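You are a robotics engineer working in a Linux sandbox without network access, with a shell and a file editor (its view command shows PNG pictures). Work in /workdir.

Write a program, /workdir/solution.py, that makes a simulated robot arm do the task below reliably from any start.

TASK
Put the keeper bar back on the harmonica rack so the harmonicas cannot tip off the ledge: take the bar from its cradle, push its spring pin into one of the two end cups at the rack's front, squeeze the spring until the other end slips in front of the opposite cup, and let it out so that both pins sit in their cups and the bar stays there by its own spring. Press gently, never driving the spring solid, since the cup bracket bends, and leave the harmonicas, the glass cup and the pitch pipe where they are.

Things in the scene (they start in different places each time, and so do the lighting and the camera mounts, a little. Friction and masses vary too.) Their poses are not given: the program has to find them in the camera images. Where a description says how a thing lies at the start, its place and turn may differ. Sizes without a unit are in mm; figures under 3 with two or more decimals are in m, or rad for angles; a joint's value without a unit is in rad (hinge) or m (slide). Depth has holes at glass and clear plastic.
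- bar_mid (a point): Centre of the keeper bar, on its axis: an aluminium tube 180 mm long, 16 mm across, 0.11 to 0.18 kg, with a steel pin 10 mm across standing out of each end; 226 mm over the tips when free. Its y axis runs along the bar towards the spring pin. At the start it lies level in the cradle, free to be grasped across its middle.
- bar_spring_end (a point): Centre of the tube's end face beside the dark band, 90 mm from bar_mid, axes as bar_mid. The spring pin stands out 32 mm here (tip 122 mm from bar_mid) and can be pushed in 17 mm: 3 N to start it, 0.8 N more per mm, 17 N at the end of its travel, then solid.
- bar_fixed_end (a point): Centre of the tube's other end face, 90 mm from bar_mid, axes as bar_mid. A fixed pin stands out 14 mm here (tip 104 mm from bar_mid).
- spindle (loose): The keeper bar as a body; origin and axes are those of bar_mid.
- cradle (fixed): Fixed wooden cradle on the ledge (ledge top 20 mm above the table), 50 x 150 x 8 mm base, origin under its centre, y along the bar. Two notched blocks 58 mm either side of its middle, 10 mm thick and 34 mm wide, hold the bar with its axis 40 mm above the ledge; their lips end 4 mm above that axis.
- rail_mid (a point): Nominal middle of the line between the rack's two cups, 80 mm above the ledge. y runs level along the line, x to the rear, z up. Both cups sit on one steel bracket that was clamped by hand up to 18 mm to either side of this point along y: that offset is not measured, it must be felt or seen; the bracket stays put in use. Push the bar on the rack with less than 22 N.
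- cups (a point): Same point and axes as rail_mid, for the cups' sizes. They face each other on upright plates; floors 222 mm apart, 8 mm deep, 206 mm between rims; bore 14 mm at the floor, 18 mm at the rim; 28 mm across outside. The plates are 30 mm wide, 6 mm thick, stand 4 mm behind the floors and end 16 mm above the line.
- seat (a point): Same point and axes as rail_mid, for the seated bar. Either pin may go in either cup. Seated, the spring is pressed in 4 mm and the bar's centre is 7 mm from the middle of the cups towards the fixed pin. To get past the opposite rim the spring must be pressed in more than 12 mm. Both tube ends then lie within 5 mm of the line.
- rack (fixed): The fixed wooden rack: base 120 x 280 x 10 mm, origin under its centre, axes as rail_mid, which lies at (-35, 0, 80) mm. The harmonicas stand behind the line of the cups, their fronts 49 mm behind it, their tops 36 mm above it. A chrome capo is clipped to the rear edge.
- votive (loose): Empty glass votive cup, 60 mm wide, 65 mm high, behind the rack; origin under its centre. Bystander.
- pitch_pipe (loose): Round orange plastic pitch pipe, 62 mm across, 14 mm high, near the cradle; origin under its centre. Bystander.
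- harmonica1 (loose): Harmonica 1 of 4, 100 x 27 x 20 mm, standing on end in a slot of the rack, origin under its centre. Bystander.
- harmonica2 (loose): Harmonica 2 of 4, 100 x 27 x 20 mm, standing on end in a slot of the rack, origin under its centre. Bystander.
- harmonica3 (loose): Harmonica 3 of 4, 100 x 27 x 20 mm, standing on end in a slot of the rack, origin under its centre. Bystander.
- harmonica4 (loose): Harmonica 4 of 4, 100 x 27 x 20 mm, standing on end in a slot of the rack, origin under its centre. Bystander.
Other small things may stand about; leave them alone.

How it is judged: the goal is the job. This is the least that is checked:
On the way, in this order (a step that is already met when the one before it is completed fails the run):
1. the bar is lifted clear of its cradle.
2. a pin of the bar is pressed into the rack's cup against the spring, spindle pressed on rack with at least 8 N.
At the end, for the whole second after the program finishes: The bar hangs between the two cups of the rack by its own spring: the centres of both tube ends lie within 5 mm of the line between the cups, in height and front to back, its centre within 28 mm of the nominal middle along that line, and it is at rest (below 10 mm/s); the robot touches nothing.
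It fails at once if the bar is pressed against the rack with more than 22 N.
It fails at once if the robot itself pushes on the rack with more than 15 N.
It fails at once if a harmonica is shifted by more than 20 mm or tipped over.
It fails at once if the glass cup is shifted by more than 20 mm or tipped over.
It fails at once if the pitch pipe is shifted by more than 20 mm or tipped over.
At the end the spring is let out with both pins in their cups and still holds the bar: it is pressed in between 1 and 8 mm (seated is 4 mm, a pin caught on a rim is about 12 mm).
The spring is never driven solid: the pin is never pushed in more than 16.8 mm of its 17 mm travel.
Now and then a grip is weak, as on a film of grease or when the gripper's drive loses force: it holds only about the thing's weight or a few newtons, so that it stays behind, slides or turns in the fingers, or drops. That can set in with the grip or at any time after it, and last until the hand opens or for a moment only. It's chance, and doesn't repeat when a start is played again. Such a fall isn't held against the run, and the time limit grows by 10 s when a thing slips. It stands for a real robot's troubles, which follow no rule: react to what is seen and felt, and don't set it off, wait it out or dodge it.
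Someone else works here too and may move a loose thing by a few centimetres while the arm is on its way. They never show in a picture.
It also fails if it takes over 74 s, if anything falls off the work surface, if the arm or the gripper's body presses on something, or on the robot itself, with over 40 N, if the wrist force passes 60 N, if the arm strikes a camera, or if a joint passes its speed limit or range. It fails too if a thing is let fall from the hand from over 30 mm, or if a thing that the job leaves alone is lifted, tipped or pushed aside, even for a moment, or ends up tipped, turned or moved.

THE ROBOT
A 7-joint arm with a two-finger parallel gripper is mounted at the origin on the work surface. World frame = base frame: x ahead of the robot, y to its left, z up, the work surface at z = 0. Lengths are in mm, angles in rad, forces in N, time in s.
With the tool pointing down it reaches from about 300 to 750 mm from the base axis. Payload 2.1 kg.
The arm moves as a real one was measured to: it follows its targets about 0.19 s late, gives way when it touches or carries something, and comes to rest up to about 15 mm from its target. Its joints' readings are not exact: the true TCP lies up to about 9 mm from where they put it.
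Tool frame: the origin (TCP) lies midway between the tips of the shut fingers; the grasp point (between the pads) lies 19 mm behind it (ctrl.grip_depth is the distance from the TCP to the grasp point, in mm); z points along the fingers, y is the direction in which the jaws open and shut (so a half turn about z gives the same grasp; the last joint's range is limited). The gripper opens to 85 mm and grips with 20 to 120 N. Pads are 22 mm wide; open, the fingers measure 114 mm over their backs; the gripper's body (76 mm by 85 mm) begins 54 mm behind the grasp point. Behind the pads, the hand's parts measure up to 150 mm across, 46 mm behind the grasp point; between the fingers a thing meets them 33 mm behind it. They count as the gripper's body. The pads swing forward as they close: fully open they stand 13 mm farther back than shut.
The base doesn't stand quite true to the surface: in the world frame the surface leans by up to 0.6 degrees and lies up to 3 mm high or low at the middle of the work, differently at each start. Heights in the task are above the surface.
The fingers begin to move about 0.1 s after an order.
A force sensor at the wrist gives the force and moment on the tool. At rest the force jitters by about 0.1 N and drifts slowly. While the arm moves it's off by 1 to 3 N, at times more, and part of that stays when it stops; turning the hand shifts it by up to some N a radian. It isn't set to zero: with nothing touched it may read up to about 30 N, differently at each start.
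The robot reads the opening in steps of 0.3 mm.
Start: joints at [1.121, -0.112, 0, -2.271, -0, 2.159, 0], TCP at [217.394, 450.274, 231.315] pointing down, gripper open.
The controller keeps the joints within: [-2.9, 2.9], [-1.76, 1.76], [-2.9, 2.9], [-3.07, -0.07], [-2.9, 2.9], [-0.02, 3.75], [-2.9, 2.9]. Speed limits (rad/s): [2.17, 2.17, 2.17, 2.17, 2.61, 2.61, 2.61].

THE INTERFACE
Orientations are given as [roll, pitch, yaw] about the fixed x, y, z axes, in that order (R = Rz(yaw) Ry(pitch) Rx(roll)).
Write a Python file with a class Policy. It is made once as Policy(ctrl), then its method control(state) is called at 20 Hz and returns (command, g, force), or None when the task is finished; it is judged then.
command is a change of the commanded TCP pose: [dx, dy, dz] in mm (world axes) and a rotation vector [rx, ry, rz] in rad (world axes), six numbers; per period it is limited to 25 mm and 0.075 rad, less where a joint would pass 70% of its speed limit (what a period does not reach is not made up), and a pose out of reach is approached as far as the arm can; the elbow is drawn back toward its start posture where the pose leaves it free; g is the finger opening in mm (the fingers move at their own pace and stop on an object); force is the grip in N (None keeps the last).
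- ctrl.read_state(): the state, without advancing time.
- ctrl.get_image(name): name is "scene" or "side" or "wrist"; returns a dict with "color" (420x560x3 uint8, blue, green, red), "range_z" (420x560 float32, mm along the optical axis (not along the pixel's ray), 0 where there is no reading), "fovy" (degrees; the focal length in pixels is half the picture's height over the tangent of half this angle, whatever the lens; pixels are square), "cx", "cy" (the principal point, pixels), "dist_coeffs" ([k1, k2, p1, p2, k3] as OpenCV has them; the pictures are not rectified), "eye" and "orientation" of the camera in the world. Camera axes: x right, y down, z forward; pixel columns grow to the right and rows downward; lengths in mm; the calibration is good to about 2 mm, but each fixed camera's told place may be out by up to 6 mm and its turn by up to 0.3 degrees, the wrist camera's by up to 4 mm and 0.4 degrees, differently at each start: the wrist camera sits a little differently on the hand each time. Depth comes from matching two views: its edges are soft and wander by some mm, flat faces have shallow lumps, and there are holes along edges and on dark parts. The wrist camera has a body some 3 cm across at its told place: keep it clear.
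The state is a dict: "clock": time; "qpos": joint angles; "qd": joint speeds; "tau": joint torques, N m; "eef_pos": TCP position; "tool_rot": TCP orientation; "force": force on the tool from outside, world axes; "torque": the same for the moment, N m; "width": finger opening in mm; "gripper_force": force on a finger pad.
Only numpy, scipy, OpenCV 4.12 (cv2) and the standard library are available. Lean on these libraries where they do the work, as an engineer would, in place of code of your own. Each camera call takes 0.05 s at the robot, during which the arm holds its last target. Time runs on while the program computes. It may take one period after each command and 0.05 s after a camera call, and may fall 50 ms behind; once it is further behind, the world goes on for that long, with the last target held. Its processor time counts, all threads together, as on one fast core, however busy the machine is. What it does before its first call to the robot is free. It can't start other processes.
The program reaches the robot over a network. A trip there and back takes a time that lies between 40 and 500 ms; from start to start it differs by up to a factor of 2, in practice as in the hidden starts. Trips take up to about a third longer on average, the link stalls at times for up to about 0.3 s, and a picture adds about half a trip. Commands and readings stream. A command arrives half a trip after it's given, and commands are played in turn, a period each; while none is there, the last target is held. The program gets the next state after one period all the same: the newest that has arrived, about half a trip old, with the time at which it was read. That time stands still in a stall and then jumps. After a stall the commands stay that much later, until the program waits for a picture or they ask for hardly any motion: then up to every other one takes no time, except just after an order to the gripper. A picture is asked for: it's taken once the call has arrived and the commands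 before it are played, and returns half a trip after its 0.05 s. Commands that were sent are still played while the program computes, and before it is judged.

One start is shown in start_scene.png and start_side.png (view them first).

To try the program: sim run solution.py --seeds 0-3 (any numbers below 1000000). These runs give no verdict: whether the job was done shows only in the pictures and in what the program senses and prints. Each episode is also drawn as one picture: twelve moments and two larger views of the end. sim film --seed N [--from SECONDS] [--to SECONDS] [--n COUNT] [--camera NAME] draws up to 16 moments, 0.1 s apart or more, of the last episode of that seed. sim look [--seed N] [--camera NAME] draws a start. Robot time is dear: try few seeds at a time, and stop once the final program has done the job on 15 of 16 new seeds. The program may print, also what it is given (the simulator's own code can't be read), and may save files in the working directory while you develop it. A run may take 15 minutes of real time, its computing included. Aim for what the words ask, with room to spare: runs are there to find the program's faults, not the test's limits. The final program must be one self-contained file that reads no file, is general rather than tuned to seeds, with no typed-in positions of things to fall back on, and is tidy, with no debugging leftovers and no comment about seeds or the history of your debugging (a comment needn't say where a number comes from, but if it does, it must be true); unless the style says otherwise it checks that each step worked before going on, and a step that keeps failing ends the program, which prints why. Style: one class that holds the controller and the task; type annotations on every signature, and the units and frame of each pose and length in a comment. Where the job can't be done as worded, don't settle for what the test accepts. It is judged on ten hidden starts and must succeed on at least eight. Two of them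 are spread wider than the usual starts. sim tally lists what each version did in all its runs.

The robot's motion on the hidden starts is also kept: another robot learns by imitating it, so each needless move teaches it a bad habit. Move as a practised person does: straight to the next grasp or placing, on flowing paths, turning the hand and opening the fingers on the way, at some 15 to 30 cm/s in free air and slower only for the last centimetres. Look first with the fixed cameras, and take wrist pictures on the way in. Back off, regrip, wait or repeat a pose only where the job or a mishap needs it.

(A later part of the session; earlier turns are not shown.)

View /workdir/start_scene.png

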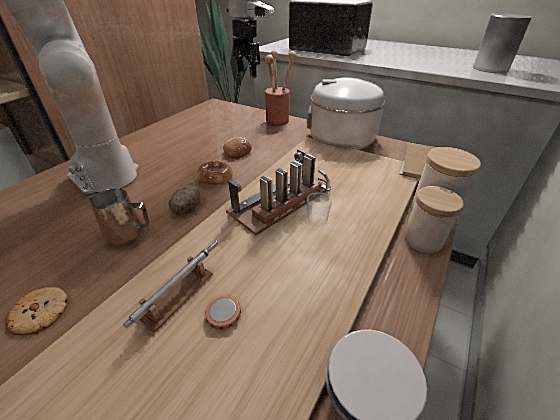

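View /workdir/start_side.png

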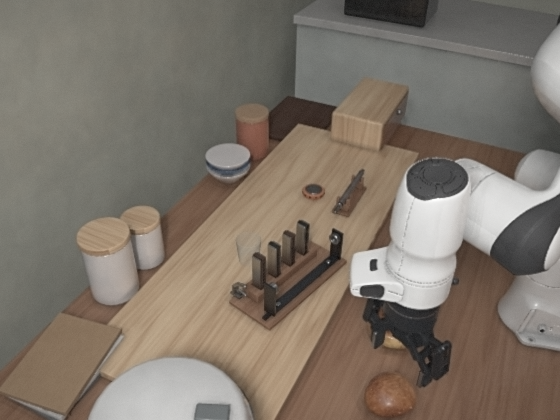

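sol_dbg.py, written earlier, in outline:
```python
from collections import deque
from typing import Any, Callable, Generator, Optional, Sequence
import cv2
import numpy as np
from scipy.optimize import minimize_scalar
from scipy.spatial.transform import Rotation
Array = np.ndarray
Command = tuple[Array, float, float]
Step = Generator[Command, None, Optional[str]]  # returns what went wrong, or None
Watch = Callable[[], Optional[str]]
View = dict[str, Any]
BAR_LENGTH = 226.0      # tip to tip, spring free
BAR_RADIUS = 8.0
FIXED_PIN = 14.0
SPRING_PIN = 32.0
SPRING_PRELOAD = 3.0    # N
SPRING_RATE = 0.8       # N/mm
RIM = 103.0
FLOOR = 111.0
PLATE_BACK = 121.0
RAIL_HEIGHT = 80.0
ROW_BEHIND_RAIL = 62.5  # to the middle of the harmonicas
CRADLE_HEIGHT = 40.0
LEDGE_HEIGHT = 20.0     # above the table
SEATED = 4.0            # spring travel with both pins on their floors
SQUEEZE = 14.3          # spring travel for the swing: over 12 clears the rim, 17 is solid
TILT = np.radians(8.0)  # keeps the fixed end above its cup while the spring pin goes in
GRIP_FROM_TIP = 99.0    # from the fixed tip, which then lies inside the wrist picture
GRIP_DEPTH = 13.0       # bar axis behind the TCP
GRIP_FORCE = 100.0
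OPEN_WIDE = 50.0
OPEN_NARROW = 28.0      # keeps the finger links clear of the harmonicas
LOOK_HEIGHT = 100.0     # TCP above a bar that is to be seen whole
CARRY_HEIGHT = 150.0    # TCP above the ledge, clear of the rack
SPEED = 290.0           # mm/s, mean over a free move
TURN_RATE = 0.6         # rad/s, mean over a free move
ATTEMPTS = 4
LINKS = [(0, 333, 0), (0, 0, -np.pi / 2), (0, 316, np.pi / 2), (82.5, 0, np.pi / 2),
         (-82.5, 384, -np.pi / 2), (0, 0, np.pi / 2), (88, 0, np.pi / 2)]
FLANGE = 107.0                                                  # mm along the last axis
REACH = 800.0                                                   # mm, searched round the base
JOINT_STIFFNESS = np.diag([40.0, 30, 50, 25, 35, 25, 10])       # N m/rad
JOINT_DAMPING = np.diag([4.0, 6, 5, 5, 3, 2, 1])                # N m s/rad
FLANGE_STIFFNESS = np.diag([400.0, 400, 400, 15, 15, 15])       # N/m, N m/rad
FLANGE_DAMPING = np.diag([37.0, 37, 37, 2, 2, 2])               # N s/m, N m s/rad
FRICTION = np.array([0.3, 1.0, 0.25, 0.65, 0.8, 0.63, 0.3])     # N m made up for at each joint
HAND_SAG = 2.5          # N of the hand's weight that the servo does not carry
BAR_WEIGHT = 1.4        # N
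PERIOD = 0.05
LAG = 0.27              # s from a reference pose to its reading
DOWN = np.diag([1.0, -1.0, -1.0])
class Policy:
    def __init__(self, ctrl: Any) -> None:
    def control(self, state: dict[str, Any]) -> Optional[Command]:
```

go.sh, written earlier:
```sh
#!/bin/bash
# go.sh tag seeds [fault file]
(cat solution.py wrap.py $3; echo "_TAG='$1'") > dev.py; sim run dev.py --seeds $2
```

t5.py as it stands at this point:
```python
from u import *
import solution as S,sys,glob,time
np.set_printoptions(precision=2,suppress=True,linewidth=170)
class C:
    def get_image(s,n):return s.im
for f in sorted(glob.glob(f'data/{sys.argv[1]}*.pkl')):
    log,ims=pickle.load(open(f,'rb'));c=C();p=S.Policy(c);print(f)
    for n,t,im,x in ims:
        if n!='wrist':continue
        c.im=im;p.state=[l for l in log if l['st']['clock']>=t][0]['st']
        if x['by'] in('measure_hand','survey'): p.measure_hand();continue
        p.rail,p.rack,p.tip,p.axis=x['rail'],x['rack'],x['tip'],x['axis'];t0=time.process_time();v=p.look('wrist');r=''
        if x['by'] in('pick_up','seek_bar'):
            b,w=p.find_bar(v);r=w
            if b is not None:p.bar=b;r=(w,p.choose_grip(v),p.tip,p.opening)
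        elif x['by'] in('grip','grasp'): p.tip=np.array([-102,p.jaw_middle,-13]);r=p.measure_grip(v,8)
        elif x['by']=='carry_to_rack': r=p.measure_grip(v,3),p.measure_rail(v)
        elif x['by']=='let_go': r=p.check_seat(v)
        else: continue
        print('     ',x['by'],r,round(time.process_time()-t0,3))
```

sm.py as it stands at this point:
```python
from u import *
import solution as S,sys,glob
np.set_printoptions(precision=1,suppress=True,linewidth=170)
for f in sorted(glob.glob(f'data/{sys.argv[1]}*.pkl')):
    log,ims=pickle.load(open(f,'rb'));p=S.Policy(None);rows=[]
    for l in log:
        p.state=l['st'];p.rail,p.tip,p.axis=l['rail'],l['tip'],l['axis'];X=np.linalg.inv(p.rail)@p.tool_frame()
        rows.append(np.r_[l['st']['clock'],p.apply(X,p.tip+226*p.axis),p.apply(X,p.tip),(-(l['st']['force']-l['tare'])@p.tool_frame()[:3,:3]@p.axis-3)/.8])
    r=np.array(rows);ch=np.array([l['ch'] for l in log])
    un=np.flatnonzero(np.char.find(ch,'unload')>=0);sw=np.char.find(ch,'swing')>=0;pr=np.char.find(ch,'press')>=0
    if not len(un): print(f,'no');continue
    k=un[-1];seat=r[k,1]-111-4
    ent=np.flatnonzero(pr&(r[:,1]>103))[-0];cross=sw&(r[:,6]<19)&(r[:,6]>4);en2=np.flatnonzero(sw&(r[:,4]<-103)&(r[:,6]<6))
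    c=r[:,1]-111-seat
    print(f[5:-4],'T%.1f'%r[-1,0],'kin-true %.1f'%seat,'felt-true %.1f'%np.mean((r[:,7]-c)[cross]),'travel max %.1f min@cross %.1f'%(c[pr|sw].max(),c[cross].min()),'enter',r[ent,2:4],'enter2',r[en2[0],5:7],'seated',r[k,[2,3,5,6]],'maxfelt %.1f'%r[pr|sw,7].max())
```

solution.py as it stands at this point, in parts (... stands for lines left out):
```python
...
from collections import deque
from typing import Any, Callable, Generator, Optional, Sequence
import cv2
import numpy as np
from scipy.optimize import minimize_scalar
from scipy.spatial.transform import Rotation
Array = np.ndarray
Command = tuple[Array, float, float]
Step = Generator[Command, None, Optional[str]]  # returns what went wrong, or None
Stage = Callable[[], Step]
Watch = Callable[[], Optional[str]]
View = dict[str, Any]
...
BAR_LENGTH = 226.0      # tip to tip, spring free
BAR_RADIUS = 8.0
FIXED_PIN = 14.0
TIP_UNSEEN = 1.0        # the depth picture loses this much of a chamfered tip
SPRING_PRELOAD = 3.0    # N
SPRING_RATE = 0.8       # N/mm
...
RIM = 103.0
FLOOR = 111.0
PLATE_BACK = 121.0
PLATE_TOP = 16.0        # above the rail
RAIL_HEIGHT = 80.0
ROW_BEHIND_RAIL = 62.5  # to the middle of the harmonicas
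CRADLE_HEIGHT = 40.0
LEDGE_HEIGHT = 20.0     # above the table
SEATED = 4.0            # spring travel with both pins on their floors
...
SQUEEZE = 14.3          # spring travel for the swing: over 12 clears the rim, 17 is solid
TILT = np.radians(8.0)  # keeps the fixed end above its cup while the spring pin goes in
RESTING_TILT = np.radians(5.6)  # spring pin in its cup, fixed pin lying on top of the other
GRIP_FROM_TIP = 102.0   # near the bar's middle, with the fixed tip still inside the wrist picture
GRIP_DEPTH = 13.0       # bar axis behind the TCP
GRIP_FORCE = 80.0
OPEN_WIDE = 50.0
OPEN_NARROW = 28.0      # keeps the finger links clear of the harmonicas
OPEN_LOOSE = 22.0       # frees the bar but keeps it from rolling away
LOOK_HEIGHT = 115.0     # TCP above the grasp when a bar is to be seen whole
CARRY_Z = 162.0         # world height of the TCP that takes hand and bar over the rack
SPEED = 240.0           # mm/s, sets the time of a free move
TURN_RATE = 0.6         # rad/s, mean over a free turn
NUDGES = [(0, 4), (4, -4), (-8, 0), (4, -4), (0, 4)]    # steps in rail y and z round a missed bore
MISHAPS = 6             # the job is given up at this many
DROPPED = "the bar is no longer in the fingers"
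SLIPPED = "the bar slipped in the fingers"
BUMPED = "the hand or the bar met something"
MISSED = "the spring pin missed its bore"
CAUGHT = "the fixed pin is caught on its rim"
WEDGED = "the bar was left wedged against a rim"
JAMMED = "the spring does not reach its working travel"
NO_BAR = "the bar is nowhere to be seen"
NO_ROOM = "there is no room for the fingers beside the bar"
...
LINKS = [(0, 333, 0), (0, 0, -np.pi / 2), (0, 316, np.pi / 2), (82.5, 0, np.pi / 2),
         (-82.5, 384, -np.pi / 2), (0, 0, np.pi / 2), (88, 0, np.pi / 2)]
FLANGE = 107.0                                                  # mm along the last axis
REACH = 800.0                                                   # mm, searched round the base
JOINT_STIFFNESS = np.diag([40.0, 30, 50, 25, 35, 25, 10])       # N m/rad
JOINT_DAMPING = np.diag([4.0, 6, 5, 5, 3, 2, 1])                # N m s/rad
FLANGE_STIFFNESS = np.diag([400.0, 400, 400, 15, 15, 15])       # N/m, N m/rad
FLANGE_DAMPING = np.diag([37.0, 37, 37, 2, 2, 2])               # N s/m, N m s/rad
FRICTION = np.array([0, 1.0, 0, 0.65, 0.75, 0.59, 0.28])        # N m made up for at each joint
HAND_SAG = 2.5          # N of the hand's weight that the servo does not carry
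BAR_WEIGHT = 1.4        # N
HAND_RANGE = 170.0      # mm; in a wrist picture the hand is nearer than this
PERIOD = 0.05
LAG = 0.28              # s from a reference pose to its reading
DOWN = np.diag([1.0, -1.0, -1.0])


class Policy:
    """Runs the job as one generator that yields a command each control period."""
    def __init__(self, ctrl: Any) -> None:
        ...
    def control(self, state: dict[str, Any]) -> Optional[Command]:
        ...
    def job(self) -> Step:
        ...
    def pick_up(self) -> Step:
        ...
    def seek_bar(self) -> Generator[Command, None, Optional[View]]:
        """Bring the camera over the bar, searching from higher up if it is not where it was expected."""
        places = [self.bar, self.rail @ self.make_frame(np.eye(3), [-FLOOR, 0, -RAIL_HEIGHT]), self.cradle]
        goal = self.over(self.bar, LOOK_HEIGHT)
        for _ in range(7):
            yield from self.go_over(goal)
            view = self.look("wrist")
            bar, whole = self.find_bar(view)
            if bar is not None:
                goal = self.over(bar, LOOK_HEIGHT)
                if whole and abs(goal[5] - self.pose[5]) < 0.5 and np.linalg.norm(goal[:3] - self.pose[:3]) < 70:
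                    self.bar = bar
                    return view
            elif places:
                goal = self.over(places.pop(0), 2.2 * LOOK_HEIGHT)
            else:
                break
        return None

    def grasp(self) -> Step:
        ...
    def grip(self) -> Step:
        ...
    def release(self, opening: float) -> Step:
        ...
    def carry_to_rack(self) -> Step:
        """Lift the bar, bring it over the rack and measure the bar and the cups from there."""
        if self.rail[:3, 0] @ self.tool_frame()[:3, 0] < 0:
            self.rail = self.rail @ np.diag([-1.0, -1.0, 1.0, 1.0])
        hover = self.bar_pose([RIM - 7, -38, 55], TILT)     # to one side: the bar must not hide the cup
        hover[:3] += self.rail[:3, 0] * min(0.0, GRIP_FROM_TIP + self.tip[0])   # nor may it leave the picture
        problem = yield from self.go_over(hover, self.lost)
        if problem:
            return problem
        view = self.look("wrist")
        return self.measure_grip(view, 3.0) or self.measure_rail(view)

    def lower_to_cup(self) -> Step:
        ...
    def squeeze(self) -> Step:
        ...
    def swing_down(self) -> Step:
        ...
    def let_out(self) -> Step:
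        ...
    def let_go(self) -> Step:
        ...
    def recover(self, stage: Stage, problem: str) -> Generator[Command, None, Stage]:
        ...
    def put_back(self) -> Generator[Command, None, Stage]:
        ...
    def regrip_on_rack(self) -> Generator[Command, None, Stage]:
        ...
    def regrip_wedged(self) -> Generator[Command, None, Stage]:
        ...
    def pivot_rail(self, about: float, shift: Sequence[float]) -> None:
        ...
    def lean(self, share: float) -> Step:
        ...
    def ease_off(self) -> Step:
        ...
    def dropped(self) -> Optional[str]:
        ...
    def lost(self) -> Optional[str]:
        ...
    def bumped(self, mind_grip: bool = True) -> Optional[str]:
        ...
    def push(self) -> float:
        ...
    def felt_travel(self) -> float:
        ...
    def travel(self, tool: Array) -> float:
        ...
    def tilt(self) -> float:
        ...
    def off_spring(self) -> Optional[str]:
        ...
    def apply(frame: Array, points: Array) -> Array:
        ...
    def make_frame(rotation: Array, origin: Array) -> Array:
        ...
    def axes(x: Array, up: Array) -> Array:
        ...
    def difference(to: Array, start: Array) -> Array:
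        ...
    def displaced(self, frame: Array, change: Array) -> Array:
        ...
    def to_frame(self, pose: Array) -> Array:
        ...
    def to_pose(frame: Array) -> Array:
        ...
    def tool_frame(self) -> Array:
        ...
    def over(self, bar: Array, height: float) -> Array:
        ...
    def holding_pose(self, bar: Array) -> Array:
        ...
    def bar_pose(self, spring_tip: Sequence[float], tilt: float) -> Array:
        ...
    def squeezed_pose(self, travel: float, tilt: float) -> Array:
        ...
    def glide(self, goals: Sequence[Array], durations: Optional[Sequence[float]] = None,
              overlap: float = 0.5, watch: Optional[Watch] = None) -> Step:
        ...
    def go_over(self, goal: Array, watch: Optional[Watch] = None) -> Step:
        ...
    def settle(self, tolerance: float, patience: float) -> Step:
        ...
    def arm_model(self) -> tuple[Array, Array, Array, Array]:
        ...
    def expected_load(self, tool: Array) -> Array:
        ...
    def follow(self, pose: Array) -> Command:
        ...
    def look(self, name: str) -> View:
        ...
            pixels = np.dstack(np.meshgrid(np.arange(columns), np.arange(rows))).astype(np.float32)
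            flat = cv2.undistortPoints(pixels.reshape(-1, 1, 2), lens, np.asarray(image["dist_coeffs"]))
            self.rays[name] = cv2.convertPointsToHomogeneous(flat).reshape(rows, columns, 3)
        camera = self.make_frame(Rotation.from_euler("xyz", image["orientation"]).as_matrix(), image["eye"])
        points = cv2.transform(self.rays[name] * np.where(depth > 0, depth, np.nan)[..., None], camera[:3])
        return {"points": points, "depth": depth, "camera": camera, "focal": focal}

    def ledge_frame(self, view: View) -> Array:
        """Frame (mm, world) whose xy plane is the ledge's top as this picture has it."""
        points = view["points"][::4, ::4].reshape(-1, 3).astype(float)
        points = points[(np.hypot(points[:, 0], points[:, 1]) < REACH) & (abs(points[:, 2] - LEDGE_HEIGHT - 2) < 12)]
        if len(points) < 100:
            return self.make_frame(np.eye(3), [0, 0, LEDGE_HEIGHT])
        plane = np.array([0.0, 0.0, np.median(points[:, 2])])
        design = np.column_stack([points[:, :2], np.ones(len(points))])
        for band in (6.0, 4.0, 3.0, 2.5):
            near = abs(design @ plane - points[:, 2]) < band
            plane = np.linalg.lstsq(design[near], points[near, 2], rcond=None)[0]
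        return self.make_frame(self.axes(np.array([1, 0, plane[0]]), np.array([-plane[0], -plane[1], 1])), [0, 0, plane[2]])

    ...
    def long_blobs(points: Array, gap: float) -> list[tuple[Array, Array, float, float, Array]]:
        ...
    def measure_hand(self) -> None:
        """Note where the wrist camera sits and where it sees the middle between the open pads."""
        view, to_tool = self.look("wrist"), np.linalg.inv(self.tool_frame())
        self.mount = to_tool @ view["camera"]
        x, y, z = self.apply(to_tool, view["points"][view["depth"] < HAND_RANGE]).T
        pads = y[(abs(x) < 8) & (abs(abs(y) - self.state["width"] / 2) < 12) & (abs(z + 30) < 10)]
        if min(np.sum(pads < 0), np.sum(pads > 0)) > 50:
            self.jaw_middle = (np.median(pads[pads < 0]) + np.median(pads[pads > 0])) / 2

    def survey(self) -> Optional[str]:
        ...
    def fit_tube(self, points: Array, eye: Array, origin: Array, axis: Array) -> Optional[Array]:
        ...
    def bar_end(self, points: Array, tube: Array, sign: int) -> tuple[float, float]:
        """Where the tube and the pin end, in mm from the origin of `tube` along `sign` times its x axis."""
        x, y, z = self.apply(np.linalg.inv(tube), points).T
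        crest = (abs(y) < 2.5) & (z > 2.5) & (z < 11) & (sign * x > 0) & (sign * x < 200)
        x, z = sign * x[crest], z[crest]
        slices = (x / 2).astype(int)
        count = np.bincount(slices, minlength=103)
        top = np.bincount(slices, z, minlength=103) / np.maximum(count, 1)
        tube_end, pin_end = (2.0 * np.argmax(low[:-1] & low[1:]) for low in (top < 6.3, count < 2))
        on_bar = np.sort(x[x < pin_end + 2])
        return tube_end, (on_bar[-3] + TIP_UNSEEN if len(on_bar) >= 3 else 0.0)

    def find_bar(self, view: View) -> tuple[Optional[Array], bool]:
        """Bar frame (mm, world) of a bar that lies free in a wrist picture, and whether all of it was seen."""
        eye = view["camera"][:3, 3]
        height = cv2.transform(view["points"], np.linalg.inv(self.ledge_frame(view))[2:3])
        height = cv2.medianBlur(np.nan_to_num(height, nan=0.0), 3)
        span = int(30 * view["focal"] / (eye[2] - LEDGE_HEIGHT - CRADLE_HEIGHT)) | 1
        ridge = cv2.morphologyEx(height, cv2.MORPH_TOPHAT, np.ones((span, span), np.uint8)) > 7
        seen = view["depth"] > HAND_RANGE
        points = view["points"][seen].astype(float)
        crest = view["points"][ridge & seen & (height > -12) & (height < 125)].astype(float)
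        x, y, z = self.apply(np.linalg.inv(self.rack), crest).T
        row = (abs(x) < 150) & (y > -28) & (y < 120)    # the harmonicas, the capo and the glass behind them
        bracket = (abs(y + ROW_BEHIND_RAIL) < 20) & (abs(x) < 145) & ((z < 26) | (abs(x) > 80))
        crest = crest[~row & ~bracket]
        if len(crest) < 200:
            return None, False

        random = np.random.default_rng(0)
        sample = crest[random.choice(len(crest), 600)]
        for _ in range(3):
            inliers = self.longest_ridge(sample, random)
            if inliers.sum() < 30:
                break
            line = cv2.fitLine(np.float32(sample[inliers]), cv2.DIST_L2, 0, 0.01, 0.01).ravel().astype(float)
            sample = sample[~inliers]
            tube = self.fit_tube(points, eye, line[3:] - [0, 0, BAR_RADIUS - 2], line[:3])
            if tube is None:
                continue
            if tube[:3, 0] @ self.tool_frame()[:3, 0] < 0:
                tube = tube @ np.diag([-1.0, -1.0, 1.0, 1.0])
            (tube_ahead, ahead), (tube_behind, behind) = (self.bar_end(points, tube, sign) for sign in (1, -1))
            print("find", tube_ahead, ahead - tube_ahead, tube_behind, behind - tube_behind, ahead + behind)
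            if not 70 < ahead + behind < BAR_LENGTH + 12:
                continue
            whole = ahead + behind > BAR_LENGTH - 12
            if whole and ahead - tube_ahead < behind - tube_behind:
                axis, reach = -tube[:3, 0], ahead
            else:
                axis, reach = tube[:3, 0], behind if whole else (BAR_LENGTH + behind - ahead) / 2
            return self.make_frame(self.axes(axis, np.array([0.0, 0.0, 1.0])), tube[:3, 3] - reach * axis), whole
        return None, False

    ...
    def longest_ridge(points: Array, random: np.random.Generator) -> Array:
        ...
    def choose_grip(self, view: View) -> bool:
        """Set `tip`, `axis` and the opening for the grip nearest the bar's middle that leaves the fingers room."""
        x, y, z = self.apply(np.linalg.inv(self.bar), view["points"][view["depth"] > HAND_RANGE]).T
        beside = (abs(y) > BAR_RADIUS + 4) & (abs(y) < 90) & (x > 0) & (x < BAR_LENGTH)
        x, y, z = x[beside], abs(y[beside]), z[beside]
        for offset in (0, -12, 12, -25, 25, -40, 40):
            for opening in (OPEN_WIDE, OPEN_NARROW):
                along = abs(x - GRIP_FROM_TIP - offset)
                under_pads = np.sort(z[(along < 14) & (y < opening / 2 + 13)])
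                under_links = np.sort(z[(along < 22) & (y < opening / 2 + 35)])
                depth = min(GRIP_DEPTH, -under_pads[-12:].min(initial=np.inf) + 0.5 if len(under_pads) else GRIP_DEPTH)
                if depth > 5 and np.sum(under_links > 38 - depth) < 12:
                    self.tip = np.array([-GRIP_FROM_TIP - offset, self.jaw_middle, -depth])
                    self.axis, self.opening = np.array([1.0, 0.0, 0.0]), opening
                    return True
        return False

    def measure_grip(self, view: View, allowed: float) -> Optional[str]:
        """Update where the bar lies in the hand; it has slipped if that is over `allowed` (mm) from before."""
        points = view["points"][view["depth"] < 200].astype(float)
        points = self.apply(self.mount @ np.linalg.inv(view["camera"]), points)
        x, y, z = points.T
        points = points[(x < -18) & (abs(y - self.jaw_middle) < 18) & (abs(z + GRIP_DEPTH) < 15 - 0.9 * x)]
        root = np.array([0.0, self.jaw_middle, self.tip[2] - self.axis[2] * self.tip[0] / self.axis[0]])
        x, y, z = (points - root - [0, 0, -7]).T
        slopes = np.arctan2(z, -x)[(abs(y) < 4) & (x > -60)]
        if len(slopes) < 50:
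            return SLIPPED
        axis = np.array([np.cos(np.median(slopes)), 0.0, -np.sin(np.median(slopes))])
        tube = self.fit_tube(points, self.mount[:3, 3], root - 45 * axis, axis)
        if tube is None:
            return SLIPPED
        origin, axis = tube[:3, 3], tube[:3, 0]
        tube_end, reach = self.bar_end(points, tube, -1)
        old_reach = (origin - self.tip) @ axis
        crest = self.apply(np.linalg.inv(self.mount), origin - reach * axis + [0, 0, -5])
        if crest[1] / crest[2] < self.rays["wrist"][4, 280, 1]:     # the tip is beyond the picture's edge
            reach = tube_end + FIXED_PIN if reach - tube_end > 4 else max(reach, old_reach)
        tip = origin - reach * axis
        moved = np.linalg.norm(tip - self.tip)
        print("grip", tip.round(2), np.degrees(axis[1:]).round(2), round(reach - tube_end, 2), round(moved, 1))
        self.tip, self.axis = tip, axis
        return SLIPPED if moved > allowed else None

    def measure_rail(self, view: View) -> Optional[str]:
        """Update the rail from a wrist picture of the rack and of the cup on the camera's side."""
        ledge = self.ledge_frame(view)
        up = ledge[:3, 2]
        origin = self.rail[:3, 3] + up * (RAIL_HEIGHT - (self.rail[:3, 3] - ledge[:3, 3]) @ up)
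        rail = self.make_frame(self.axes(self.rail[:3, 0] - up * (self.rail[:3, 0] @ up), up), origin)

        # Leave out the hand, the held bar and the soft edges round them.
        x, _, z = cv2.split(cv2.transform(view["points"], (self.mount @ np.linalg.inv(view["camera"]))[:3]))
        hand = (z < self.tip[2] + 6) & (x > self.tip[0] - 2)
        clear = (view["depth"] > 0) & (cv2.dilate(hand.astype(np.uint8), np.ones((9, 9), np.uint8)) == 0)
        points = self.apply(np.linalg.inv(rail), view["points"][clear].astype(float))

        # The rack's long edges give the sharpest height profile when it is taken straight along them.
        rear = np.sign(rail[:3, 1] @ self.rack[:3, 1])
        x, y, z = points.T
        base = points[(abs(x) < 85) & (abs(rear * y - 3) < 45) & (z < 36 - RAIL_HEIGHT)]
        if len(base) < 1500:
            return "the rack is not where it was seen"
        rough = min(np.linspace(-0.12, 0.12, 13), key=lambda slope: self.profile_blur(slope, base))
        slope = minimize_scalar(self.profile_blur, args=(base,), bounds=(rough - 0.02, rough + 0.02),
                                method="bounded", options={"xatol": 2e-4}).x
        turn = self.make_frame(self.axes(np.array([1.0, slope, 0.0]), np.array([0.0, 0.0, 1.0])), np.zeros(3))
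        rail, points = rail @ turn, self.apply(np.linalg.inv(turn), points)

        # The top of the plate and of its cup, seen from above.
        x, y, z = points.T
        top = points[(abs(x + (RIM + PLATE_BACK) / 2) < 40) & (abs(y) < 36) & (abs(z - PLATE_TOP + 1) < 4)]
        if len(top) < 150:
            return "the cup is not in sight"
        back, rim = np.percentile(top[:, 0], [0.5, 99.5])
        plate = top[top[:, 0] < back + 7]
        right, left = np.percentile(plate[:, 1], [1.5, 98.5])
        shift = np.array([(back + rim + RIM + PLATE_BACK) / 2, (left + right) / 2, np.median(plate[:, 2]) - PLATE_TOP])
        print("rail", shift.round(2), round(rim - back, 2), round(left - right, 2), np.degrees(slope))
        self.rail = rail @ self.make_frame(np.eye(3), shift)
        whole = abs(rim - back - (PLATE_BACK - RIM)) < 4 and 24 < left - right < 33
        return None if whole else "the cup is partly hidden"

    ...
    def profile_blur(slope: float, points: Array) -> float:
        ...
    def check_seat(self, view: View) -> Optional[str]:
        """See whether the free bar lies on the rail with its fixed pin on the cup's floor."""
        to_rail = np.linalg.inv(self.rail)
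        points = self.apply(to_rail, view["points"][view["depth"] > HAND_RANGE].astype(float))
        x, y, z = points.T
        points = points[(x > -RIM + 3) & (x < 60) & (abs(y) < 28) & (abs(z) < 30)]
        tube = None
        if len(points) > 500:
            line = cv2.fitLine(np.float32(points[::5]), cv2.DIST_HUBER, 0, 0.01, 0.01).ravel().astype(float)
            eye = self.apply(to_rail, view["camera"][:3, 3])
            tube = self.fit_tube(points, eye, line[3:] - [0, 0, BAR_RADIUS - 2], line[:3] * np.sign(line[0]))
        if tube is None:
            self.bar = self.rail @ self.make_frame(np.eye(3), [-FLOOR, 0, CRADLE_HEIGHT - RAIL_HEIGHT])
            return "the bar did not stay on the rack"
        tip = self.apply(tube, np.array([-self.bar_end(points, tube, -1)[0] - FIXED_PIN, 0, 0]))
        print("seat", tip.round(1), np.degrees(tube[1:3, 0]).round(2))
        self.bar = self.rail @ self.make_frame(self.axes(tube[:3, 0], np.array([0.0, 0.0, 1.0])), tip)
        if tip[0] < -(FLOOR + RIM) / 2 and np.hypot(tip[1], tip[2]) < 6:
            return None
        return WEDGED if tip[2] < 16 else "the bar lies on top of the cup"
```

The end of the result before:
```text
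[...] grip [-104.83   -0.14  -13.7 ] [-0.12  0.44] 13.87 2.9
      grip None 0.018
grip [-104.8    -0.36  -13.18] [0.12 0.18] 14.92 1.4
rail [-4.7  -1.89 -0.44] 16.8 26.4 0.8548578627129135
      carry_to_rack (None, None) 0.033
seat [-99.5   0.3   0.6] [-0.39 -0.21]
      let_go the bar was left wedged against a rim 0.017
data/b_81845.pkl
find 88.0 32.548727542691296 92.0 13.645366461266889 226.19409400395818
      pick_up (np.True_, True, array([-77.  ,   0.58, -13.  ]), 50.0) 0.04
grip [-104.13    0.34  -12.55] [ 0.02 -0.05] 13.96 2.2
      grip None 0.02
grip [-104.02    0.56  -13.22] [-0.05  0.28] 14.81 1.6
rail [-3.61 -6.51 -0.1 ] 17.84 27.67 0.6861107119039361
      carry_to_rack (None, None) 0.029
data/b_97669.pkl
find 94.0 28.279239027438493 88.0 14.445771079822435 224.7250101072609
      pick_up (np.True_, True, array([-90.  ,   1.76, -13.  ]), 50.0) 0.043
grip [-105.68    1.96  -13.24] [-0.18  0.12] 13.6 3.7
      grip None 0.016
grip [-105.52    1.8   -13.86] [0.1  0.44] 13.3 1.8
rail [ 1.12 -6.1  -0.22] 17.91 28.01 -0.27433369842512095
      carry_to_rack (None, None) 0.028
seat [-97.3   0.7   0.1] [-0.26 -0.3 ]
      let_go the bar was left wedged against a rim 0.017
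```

```bash
cd /workdir; sed 's/        on_bar = np.sort/        print(tube[:3,3].round(1),top[:45].round(1),count[:45])\n        on_bar = np.sort/' solution.py > sol_dbg.py; sed 's/import solution as S/import sol_dbg as S/' t5.py | python3 - b_97 | tail -22
```

```text
data/b_97669.pkl
[ 547.5 -157.1   64.3] [8.1 8.  7.8 7.6 8.  8.  8.  8.1 7.8 7.9 7.9 7.6 7.9 7.8 7.8 7.7 7.5 7.9 8.1 8.2 8.1 8.  7.8 7.9 8.1 7.8 7.9 8.  7.8 7.8 7.6 7.7 7.6 7.4 7.5 7.6 7.9 8.  8.  7.4 7.7 8.2
 8.1 7.9 7.9] [17 18 14 21 18 18 18 14 19 17 20 16 16 12 15 13 21 17 19 14 17 18 16 12 17 13 12 15 12 14 16 15 16 16 12 15 13 16 11 10 17 13 13 11 11]
[ 547.5 -157.1   64.3] [7.9 7.8 7.7 7.9 7.8 8.1 7.8 8.  8.  8.3 8.  7.8 7.9 7.8 7.6 7.8 7.9 7.8 7.7 8.1 7.9 7.9 7.6 7.6 7.9 7.7 7.5 7.6 7.8 7.7 7.9 8.  7.9 7.8 7.7 7.9 8.1 7.7 7.8 8.1 8.1 8.2
 8.3 7.6 5.6] [20 18 19 19 17 20 19 20 17 21 23 22 21 16 22 19 20 21 20 22 25 23 22 21 19 22 22 22 21 24 24 24 24 24 24 23 22 27 21 23 24 31 24 24 24]
find 94.0 28.279239027438493 88.0 14.445771079822435 224.7250101072609
      pick_up (np.True_, True, array([-90.  ,   1.76, -13.  ]), 50.0) 0.179
[-52.1   1.8 -13.1] [7.8 7.7 7.8 7.8 7.9 7.7 8.  7.8 8.  8.  8.  7.8 7.7 8.  8.  7.9 7.9 7.9 7.8 6.6 4.8 4.9 5.  5.1 5.2 4.9 3.5 0.  0.  0.  0.  0.  0.  0.  0.  0.  0.  0.  0.  0.  0.  0.
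 0.  0.  0. ] [63 67 73 76 66 73 71 78 74 81 66 84 84 82 80 81 83 82 86 70 88 86 83 89 91 77  7  0  0  0  0  0  0  0  0  0  0  0  0  0  0  0  0  0  0]
grip [-105.68    1.96  -13.24] [-0.18  0.12] 13.6 3.7
      grip None 0.063
[-54.2   1.9 -13.5] [7.8 8.  7.9 7.8 7.9 8.  8.  8.  8.1 7.9 7.7 7.8 7.9 8.  7.9 7.8 7.9 7.8 6.3 4.9 4.8 4.9 4.9 5.  4.8 3.5 0.  0.  0.  0.  0.  0.  0.  0.  0.  0.  0.  0.  0.  0.  0.  0.
 0.  0.  0. ] [68 72 71 70 73 72 81 72 77 84 70 84 84 87 84 80 86 83 71 82 88 84 86 93 79  9  0  0  0  0  0  0  0  0  0  0  0  0  0  0  0  0  0  0  0]
grip [-105.52    1.8   -13.86] [0.1  0.44] 13.3 1.8
rail [ 1.12 -6.1  -0.22] 17.91 28.01 -0.27433369842512095
      carry_to_rack (None, None) 0.111
[-15.3   0.3  -0.4] [8.1 8.  7.8 7.9 7.6 7.8 7.9 8.  7.9 8.1 8.  8.1 8.  8.1 8.  8.  7.7 7.8 8.  7.7 8.  8.1 7.9 8.  7.9 7.9 7.8 7.9 8.  7.7 8.3 7.7 7.5 6.6 0.  0.  0.  0.  0.  0.  0.  0.
 0.  0.  0. ] [24 24 27 25 26 29 26 33 30 29 31 29 32 28 25 31 31 31 28 36 30 33 31 34 34 34 32 36 40 38 29 33 17  2  0  0  0  0  0  0  0  0  0  0  0]
seat [-97.3   0.7   0.1] [-0.26 -0.3 ]
      let_go the bar was left wedged against a rim 0.062
```

```bash
cd /workdir; python3 - <<'E'
s=open('solution.py').read()
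def R(a,b):
    global s
    assert a in s,a
    s=s.replace(a,b)
R("HAND_RANGE = 170.0      # mm; in a wrist picture the hand is nearer than this\n","")
R('''        view, to_tool = self.look("wrist"), np.linalg.inv(self.tool_frame())
        self.mount = to_tool @ view["camera"]
        x, y, z = self.apply(to_tool, view["points"][view["depth"] < HAND_RANGE]).T
''','''        view = self.look("wrist")
        self.mount = np.linalg.inv(self.tool_frame()) @ view["camera"]
        x, y, z = cv2.split(self.in_tool(view))
''')
R('''    def ledge_frame(''','''    def in_tool(self, view: View) -> Array:
        """The points of a wrist picture in the tool frame (mm)."""
        return cv2.transform(view["points"], (self.mount @ np.linalg.inv(view["camera"]))[:3])

    def beyond_hand(self, view: View) -> Array:
        """Mask of the pixels of a wrist picture that lie beyond the fingertips."""
        return self.in_tool(view)[..., 2] > 12

    def ledge_frame(''')
R('seen = view["depth"] > HAND_RANGE','seen = self.beyond_hand(view)')
R('''        x, y, z = self.apply(np.linalg.inv(self.bar), view["points"][view["depth"] > HAND_RANGE]).T
''','''        solid = cv2.morphologyEx(view["depth"], cv2.MORPH_GRADIENT, np.ones((3, 3), np.uint8)) < 6   # not a soft edge
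        x, y, z = self.apply(np.linalg.inv(self.bar), view["points"][solid & self.beyond_hand(view)]).T
''')
R('''        points = view["points"][view["depth"] < 200].astype(float)
        points = self.apply(self.mount @ np.linalg.inv(view["camera"]), points)
''','''        points = self.in_tool(view)[(view["depth"] > 0) & (view["depth"] < 220)].astype(float)
''')
R('''cv2.split(cv2.transform(view["points"], (self.mount @ np.linalg.inv(view["camera"]))[:3]))''','cv2.split(self.in_tool(view))')
R('view["points"][view["depth"] > HAND_RANGE].astype','view["points"][self.beyond_hand(view)].astype')
R('''                under_pads = np.sort(z[(along < 14) & (y < opening / 2 + 13)])
                under_links = np.sort(z[(along < 22) & (y < opening / 2 + 35)])
                depth = min(GRIP_DEPTH, -under_pads[-12:].min(initial=np.inf) + 0.5 if len(under_pads) else GRIP_DEPTH)
''','''                under_pads = np.sort(z[(along < 14) & (y < opening / 2 + 13)])
                under_links = z[(along < 22) & (y < opening / 2 + 35)]
                depth = min(GRIP_DEPTH, 0.5 - under_pads[-12]) if len(under_pads) >= 12 else 0.0
''')
open('solution.py','w').write(s)
E
OMP_NUM_THREADS=1 OPENBLAS_NUM_THREADS=1 python3 t5.py '[ab]_' | grep -E 'pick|seat|let_go'; ./go.sh c 3-10; python3 - <<'E'
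s=open('/workdir/sm.py').read().replace("'unload'","'let_out/lean'").replace("sw=np.char.find(ch,'swing')>=0;pr=np.char.find(ch,'press')>=0","sw=(np.char.find(ch,'swing')>=0)|(np.char.find(ch,'let_out')>=0);pr=np.char.find(ch,'squeeze')>=0")
s=s.replace("'maxfelt","'cal %.1f'%(log[k]['tip'][0]-log[np.flatnonzero(pr)[0]]['tip'][0]),'maxfelt")
open('/workdir/sm.py','w').write(s)
E
python3 sm.py c_
```

```text
      pick_up (np.True_, True, array([-102.  ,    2.98,  -13.  ]), 50.0) 0.051
seat [-111.2    1.7    0.6] [-0.82 -0.51]
      let_go None 0.019
      pick_up (np.True_, True, array([-102.  ,    1.29,  -13.  ]), 50.0) 0.046
      pick_up (np.True_, True, array([-102.  ,   -0.93,  -13.  ]), 50.0) 0.044
      pick_up (np.True_, True, array([-102.  ,   -0.52,  -13.  ]), 50.0) 0.042
      pick_up (np.True_, True, array([-102. ,   -1.1,  -13. ]), 50.0) 0.052
      pick_up (np.True_, True, array([-102.  ,    0.25,  -13.  ]), 50.0) 0.046
      pick_up (np.True_, True, array([-102.  ,   -0.25,  -13.  ]), 50.0) 0.043
seat [-108.7    0.3    0.7] [-0.4  -0.26]
      let_go None 0.019
      pick_up (np.True_, True, array([-102.  ,    0.58,  -13.  ]), 50.0) 0.042
      pick_up (np.True_, True, array([-102.  ,    1.76,  -13.  ]), 50.0) 0.043
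seat [-109.2    0.8    0.2] [-0.34 -0.33]
      let_go None 0.019
seed 3: ran (17.92 s, 0.1 s of it while the program computed)
  peaks (forces smoothed over 0.04 s; joint_speed as a share of its limit): {'wrist_N': 14.42, 'joint_speed': 0.38}
  printed:
    find 92.0 30.71126900161235 88.0 13.56986985909839 224.28113886071074
    grip [-101.6     0.46  -11.27] [-0.14 -0.17] 14.33 1.8
    grip [-101.11    0.22  -11.06] [ 0.   -0.22] 13.79 0.6
    rail [-7.68 -2.23 -0.12] 17.59 26.87 0.17484328743522723
    seat [-109.9    0.7    1. ] [-0.23 -0.91]
    The bar is seated in both cups.
    log c_75893
seed 4: ran (19.39 s, 0.1 s of it while the program computed)
  peaks (forces smoothed over 0.04 s; joint_speed as a share of its limit): {'wrist_N': 15.32, 'joint_speed': 0.36}
  printed:
    find 94.0 31.295676263598452 86.0 14.450205109832055 225.7458813734305
    grip [-103.46    0.74  -12.77] [-0.21  0.11] 13.03 1.5
    grip [-103.35    0.85  -13.44] [-0.18  0.46] 14.11 0.7
    rail [-3.36 -7.43 -0.22] 17.8 27.15 0.48096755459545054
    seat [-1.097e+02 -8.000e-01 -1.000e-01] [-0.16 -0.21]
    The bar is seated in both cups.
    log c_81845
seed 5: ran (17.54 s, 0.1 s of it while the program computed)
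  peaks (forces smoothed over 0.04 s; joint_speed as a share of its limit): {'wrist_N': 14.84, 'joint_speed': 0.26}
  printed:
    find 94.0 31.648467936114628 86.0 12.929796523783466 224.5782644598981
    grip [-102.88   -0.11  -10.63] [-0.44  0.1 ] 14.35 2.6
    grip [-1.0217e+02 -8.0000e-02 -1.1020e+01] [-0.4   0.28] 13.45 0.8
    rail [-7.87 -5.46 -0.83] 16.99 26.65 -0.6087073663106964
    seat [-109.2    0.7    0.5] [-0.54 -0.46]
    The bar is seated in both cups.
    log c_69044
seed 6: ran (17.81 s, 0.08 s of it while the program computed)
  peaks (forces smoothed over 0.04 s; joint_speed as a share of its limit): {'wrist_N': 15.7, 'joint_speed': 0.33}
  printed:
    find 90.0 31.032143359523715 90.0 13.571789519151935 224.60393287867566
    grip [-102.88   -1.24  -11.45] [ 0.11 -0.03] 15.28 1.8
    grip [-102.32   -0.89  -11.76] [-0.16  0.18] 13.91 0.7
    rail [-6.15 -3.14 -0.38] 17.3 27.33 0.29512391079912764
    seat [-110.4    0.2    0.3] [-0.58 -0.24]
    The bar is seated in both cups.
    log c_68103
seed 7: ran (17.71 s, 0.09 s of it while the program computed)
  peaks (forces smoothed over 0.04 s; joint_speed as a share of its limit): {'wrist_N': 14.42, 'joint_speed': 0.52}
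  printed:
    find 90.0 32.148712410350726 88.0 13.805474657099808 223.95418706745053
    grip [-101.87    2.11  -10.8 ] [-0.5   0.04] 13.06 2.4
    grip [-101.85    2.12  -11.09] [-0.46  0.25] 14.84 0.3
    rail [-10.09  -9.3   -0.64] 17.5 27.28 0.5388725961479709
    seat [-109.9    0.8    0.4] [-0.29 -0.37]
    The bar is seated in both cups.
    log c_54498
seed 8: ran (18.95 s, 0.08 s of it while the program computed)
  peaks (forces smoothed over 0.04 s; joint_speed as a share of its limit): {'wrist_N': 15.69, 'joint_speed': 0.42}
  printed:
    find 94.0 33.359717264051284 84.0 14.911811288373457 226.27152855242474
    grip [-102.72    1.59  -13.7 ] [-0.    0.41] 14.64 1.0
    grip [-102.3     1.66  -13.67] [0.08 0.47] 14.0 0.4
    rail [ 0.85 -6.58 -0.28] 18.0 27.47 -0.42928876821323386
    seat [-108.8    0.     0.3] [-0.15 -0.3 ]
    The bar is seated in both cups.
    log c_97669
seed 9: ran (17.39 s, 0.08 s of it while the program computed)
  peaks (forces smoothed over 0.04 s; joint_speed as a share of its limit): {'wrist_N': 14.28, 'joint_speed': 0.57}
  printed:
    find 90.0 29.918474913124285 90.0 14.197207126938196 224.1156820400625
    grip [-101.51   -1.34  -10.69] [-0.03  0.03] 14.41 2.4
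    grip [-101.11   -1.24  -11.19] [-0.04  0.33] 13.7 0.7
    rail [-7.2  -4.46 -0.46] 17.12 27.23 0.13751608469955937
    seat [-110.     1.3    1.4] [-0.35 -0.55]
    The bar is seated in both cups.
    log c_73622
seed 10: ran (20.47 s, 0.08 s of it while the program computed)
  peaks (forces smoothed over 0.04 s; joint_speed as a share of its limit): {'wrist_N': 14.98, 'joint_speed': 0.5}
  printed:
    find 96.0 29.952818351566293 84.0 13.735159063799415 223.6879774153657
    grip [-102.17    3.09  -11.48] [-0.23  0.29] 15.8 1.6
    grip [-101.97    2.99  -10.53] [-0.16 -0.29] 14.93 1.0
    rail [-5.27 -9.05 -0.7 ] 17.0 27.0 -1.1128158664524543
    seat [-1.099e+02 -7.000e-01  1.000e-01] [-0.51 -0.25]
    The bar is seated in both cups.
    log c_69354
seed 3 drawn, picture: /workdir/pics/film_34_3.png
seed 4 drawn, picture: /workdir/pics/film_34_4.png
seed 5 drawn, picture: /workdir/pics/film_34_5.png
seed 6 drawn, picture: /workdir/pics/film_34_6.png
seed 7 drawn, picture: /workdir/pics/film_34_7.png
seed 8 drawn, picture: /workdir/pics/film_34_8.png
seed 9 drawn, picture: /workdir/pics/film_34_9.png
seed 10 drawn, picture: /workdir/pics/film_34_10.png
8 run
c_54498 T16.0 kin-true 0.0 felt-true -0.3 travel max 14.8 min@cross 14.5 enter [-0.5  1.6] enter2 [ 0.3 -0.5] seated [ 0.  -0.5  0.3 -0.7] cal -1.2 maxfelt 14.9
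c_68103 T16.1 kin-true -0.3 felt-true -0.7 travel max 16.7 min@cross 16.3 enter [-0.4  0.3] enter2 [ 0.1 -0. ] seated [-0.2 -0.3  0.5  0.1] cal -2.1 maxfelt 16.4
c_69044 T15.9 kin-true 0.1 felt-true -0.3 travel max 15.2 min@cross 15.2 enter [-0.5  0.3] enter2 [ 0.1 -0.4] seated [-0.3 -0.7  0.  -0.6] cal -1.9 maxfelt 15.4
c_69354 T18.9 kin-true 0.0 felt-true -0.9 travel max 15.7 min@cross 15.6 enter [-0.5  0.5] enter2 [-0.5  0.2] seated [-1.2 -0.4 -0.3 -0. ] cal -1.6 maxfelt 15.2
c_73622 T15.8 kin-true -0.4 felt-true -0.5 travel max 14.9 min@cross 13.8 enter [-0.7  0.2] enter2 [0.2 0.1] seated [-0.2 -0.2  0.2  0.3] cal -2.0 maxfelt 14.6
c_75893 T16.2 kin-true -1.0 felt-true -1.2 travel max 15.0 min@cross 14.8 enter [-0.6 -0.4] enter2 [0.2 0.1] seated [-0.1 -0.7  0.2  0.2] cal -2.4 maxfelt 14.5
c_81845 T17.9 kin-true 0.4 felt-true -0.5 travel max 16.0 min@cross 15.2 enter [-0.6  0.5] enter2 [-0.6 -0.1] seated [-0.9 -0.2 -0.1  0. ] cal -1.9 maxfelt 15.5
c_97669 T17.3 kin-true 0.7 felt-true -0.4 travel max 16.0 min@cross 15.1 enter [-0.6  0. ] enter2 [-0.2 -0.8] seated [-0.4 -0.4  0.  -0.1] cal -2.6 maxfelt 15.8
```

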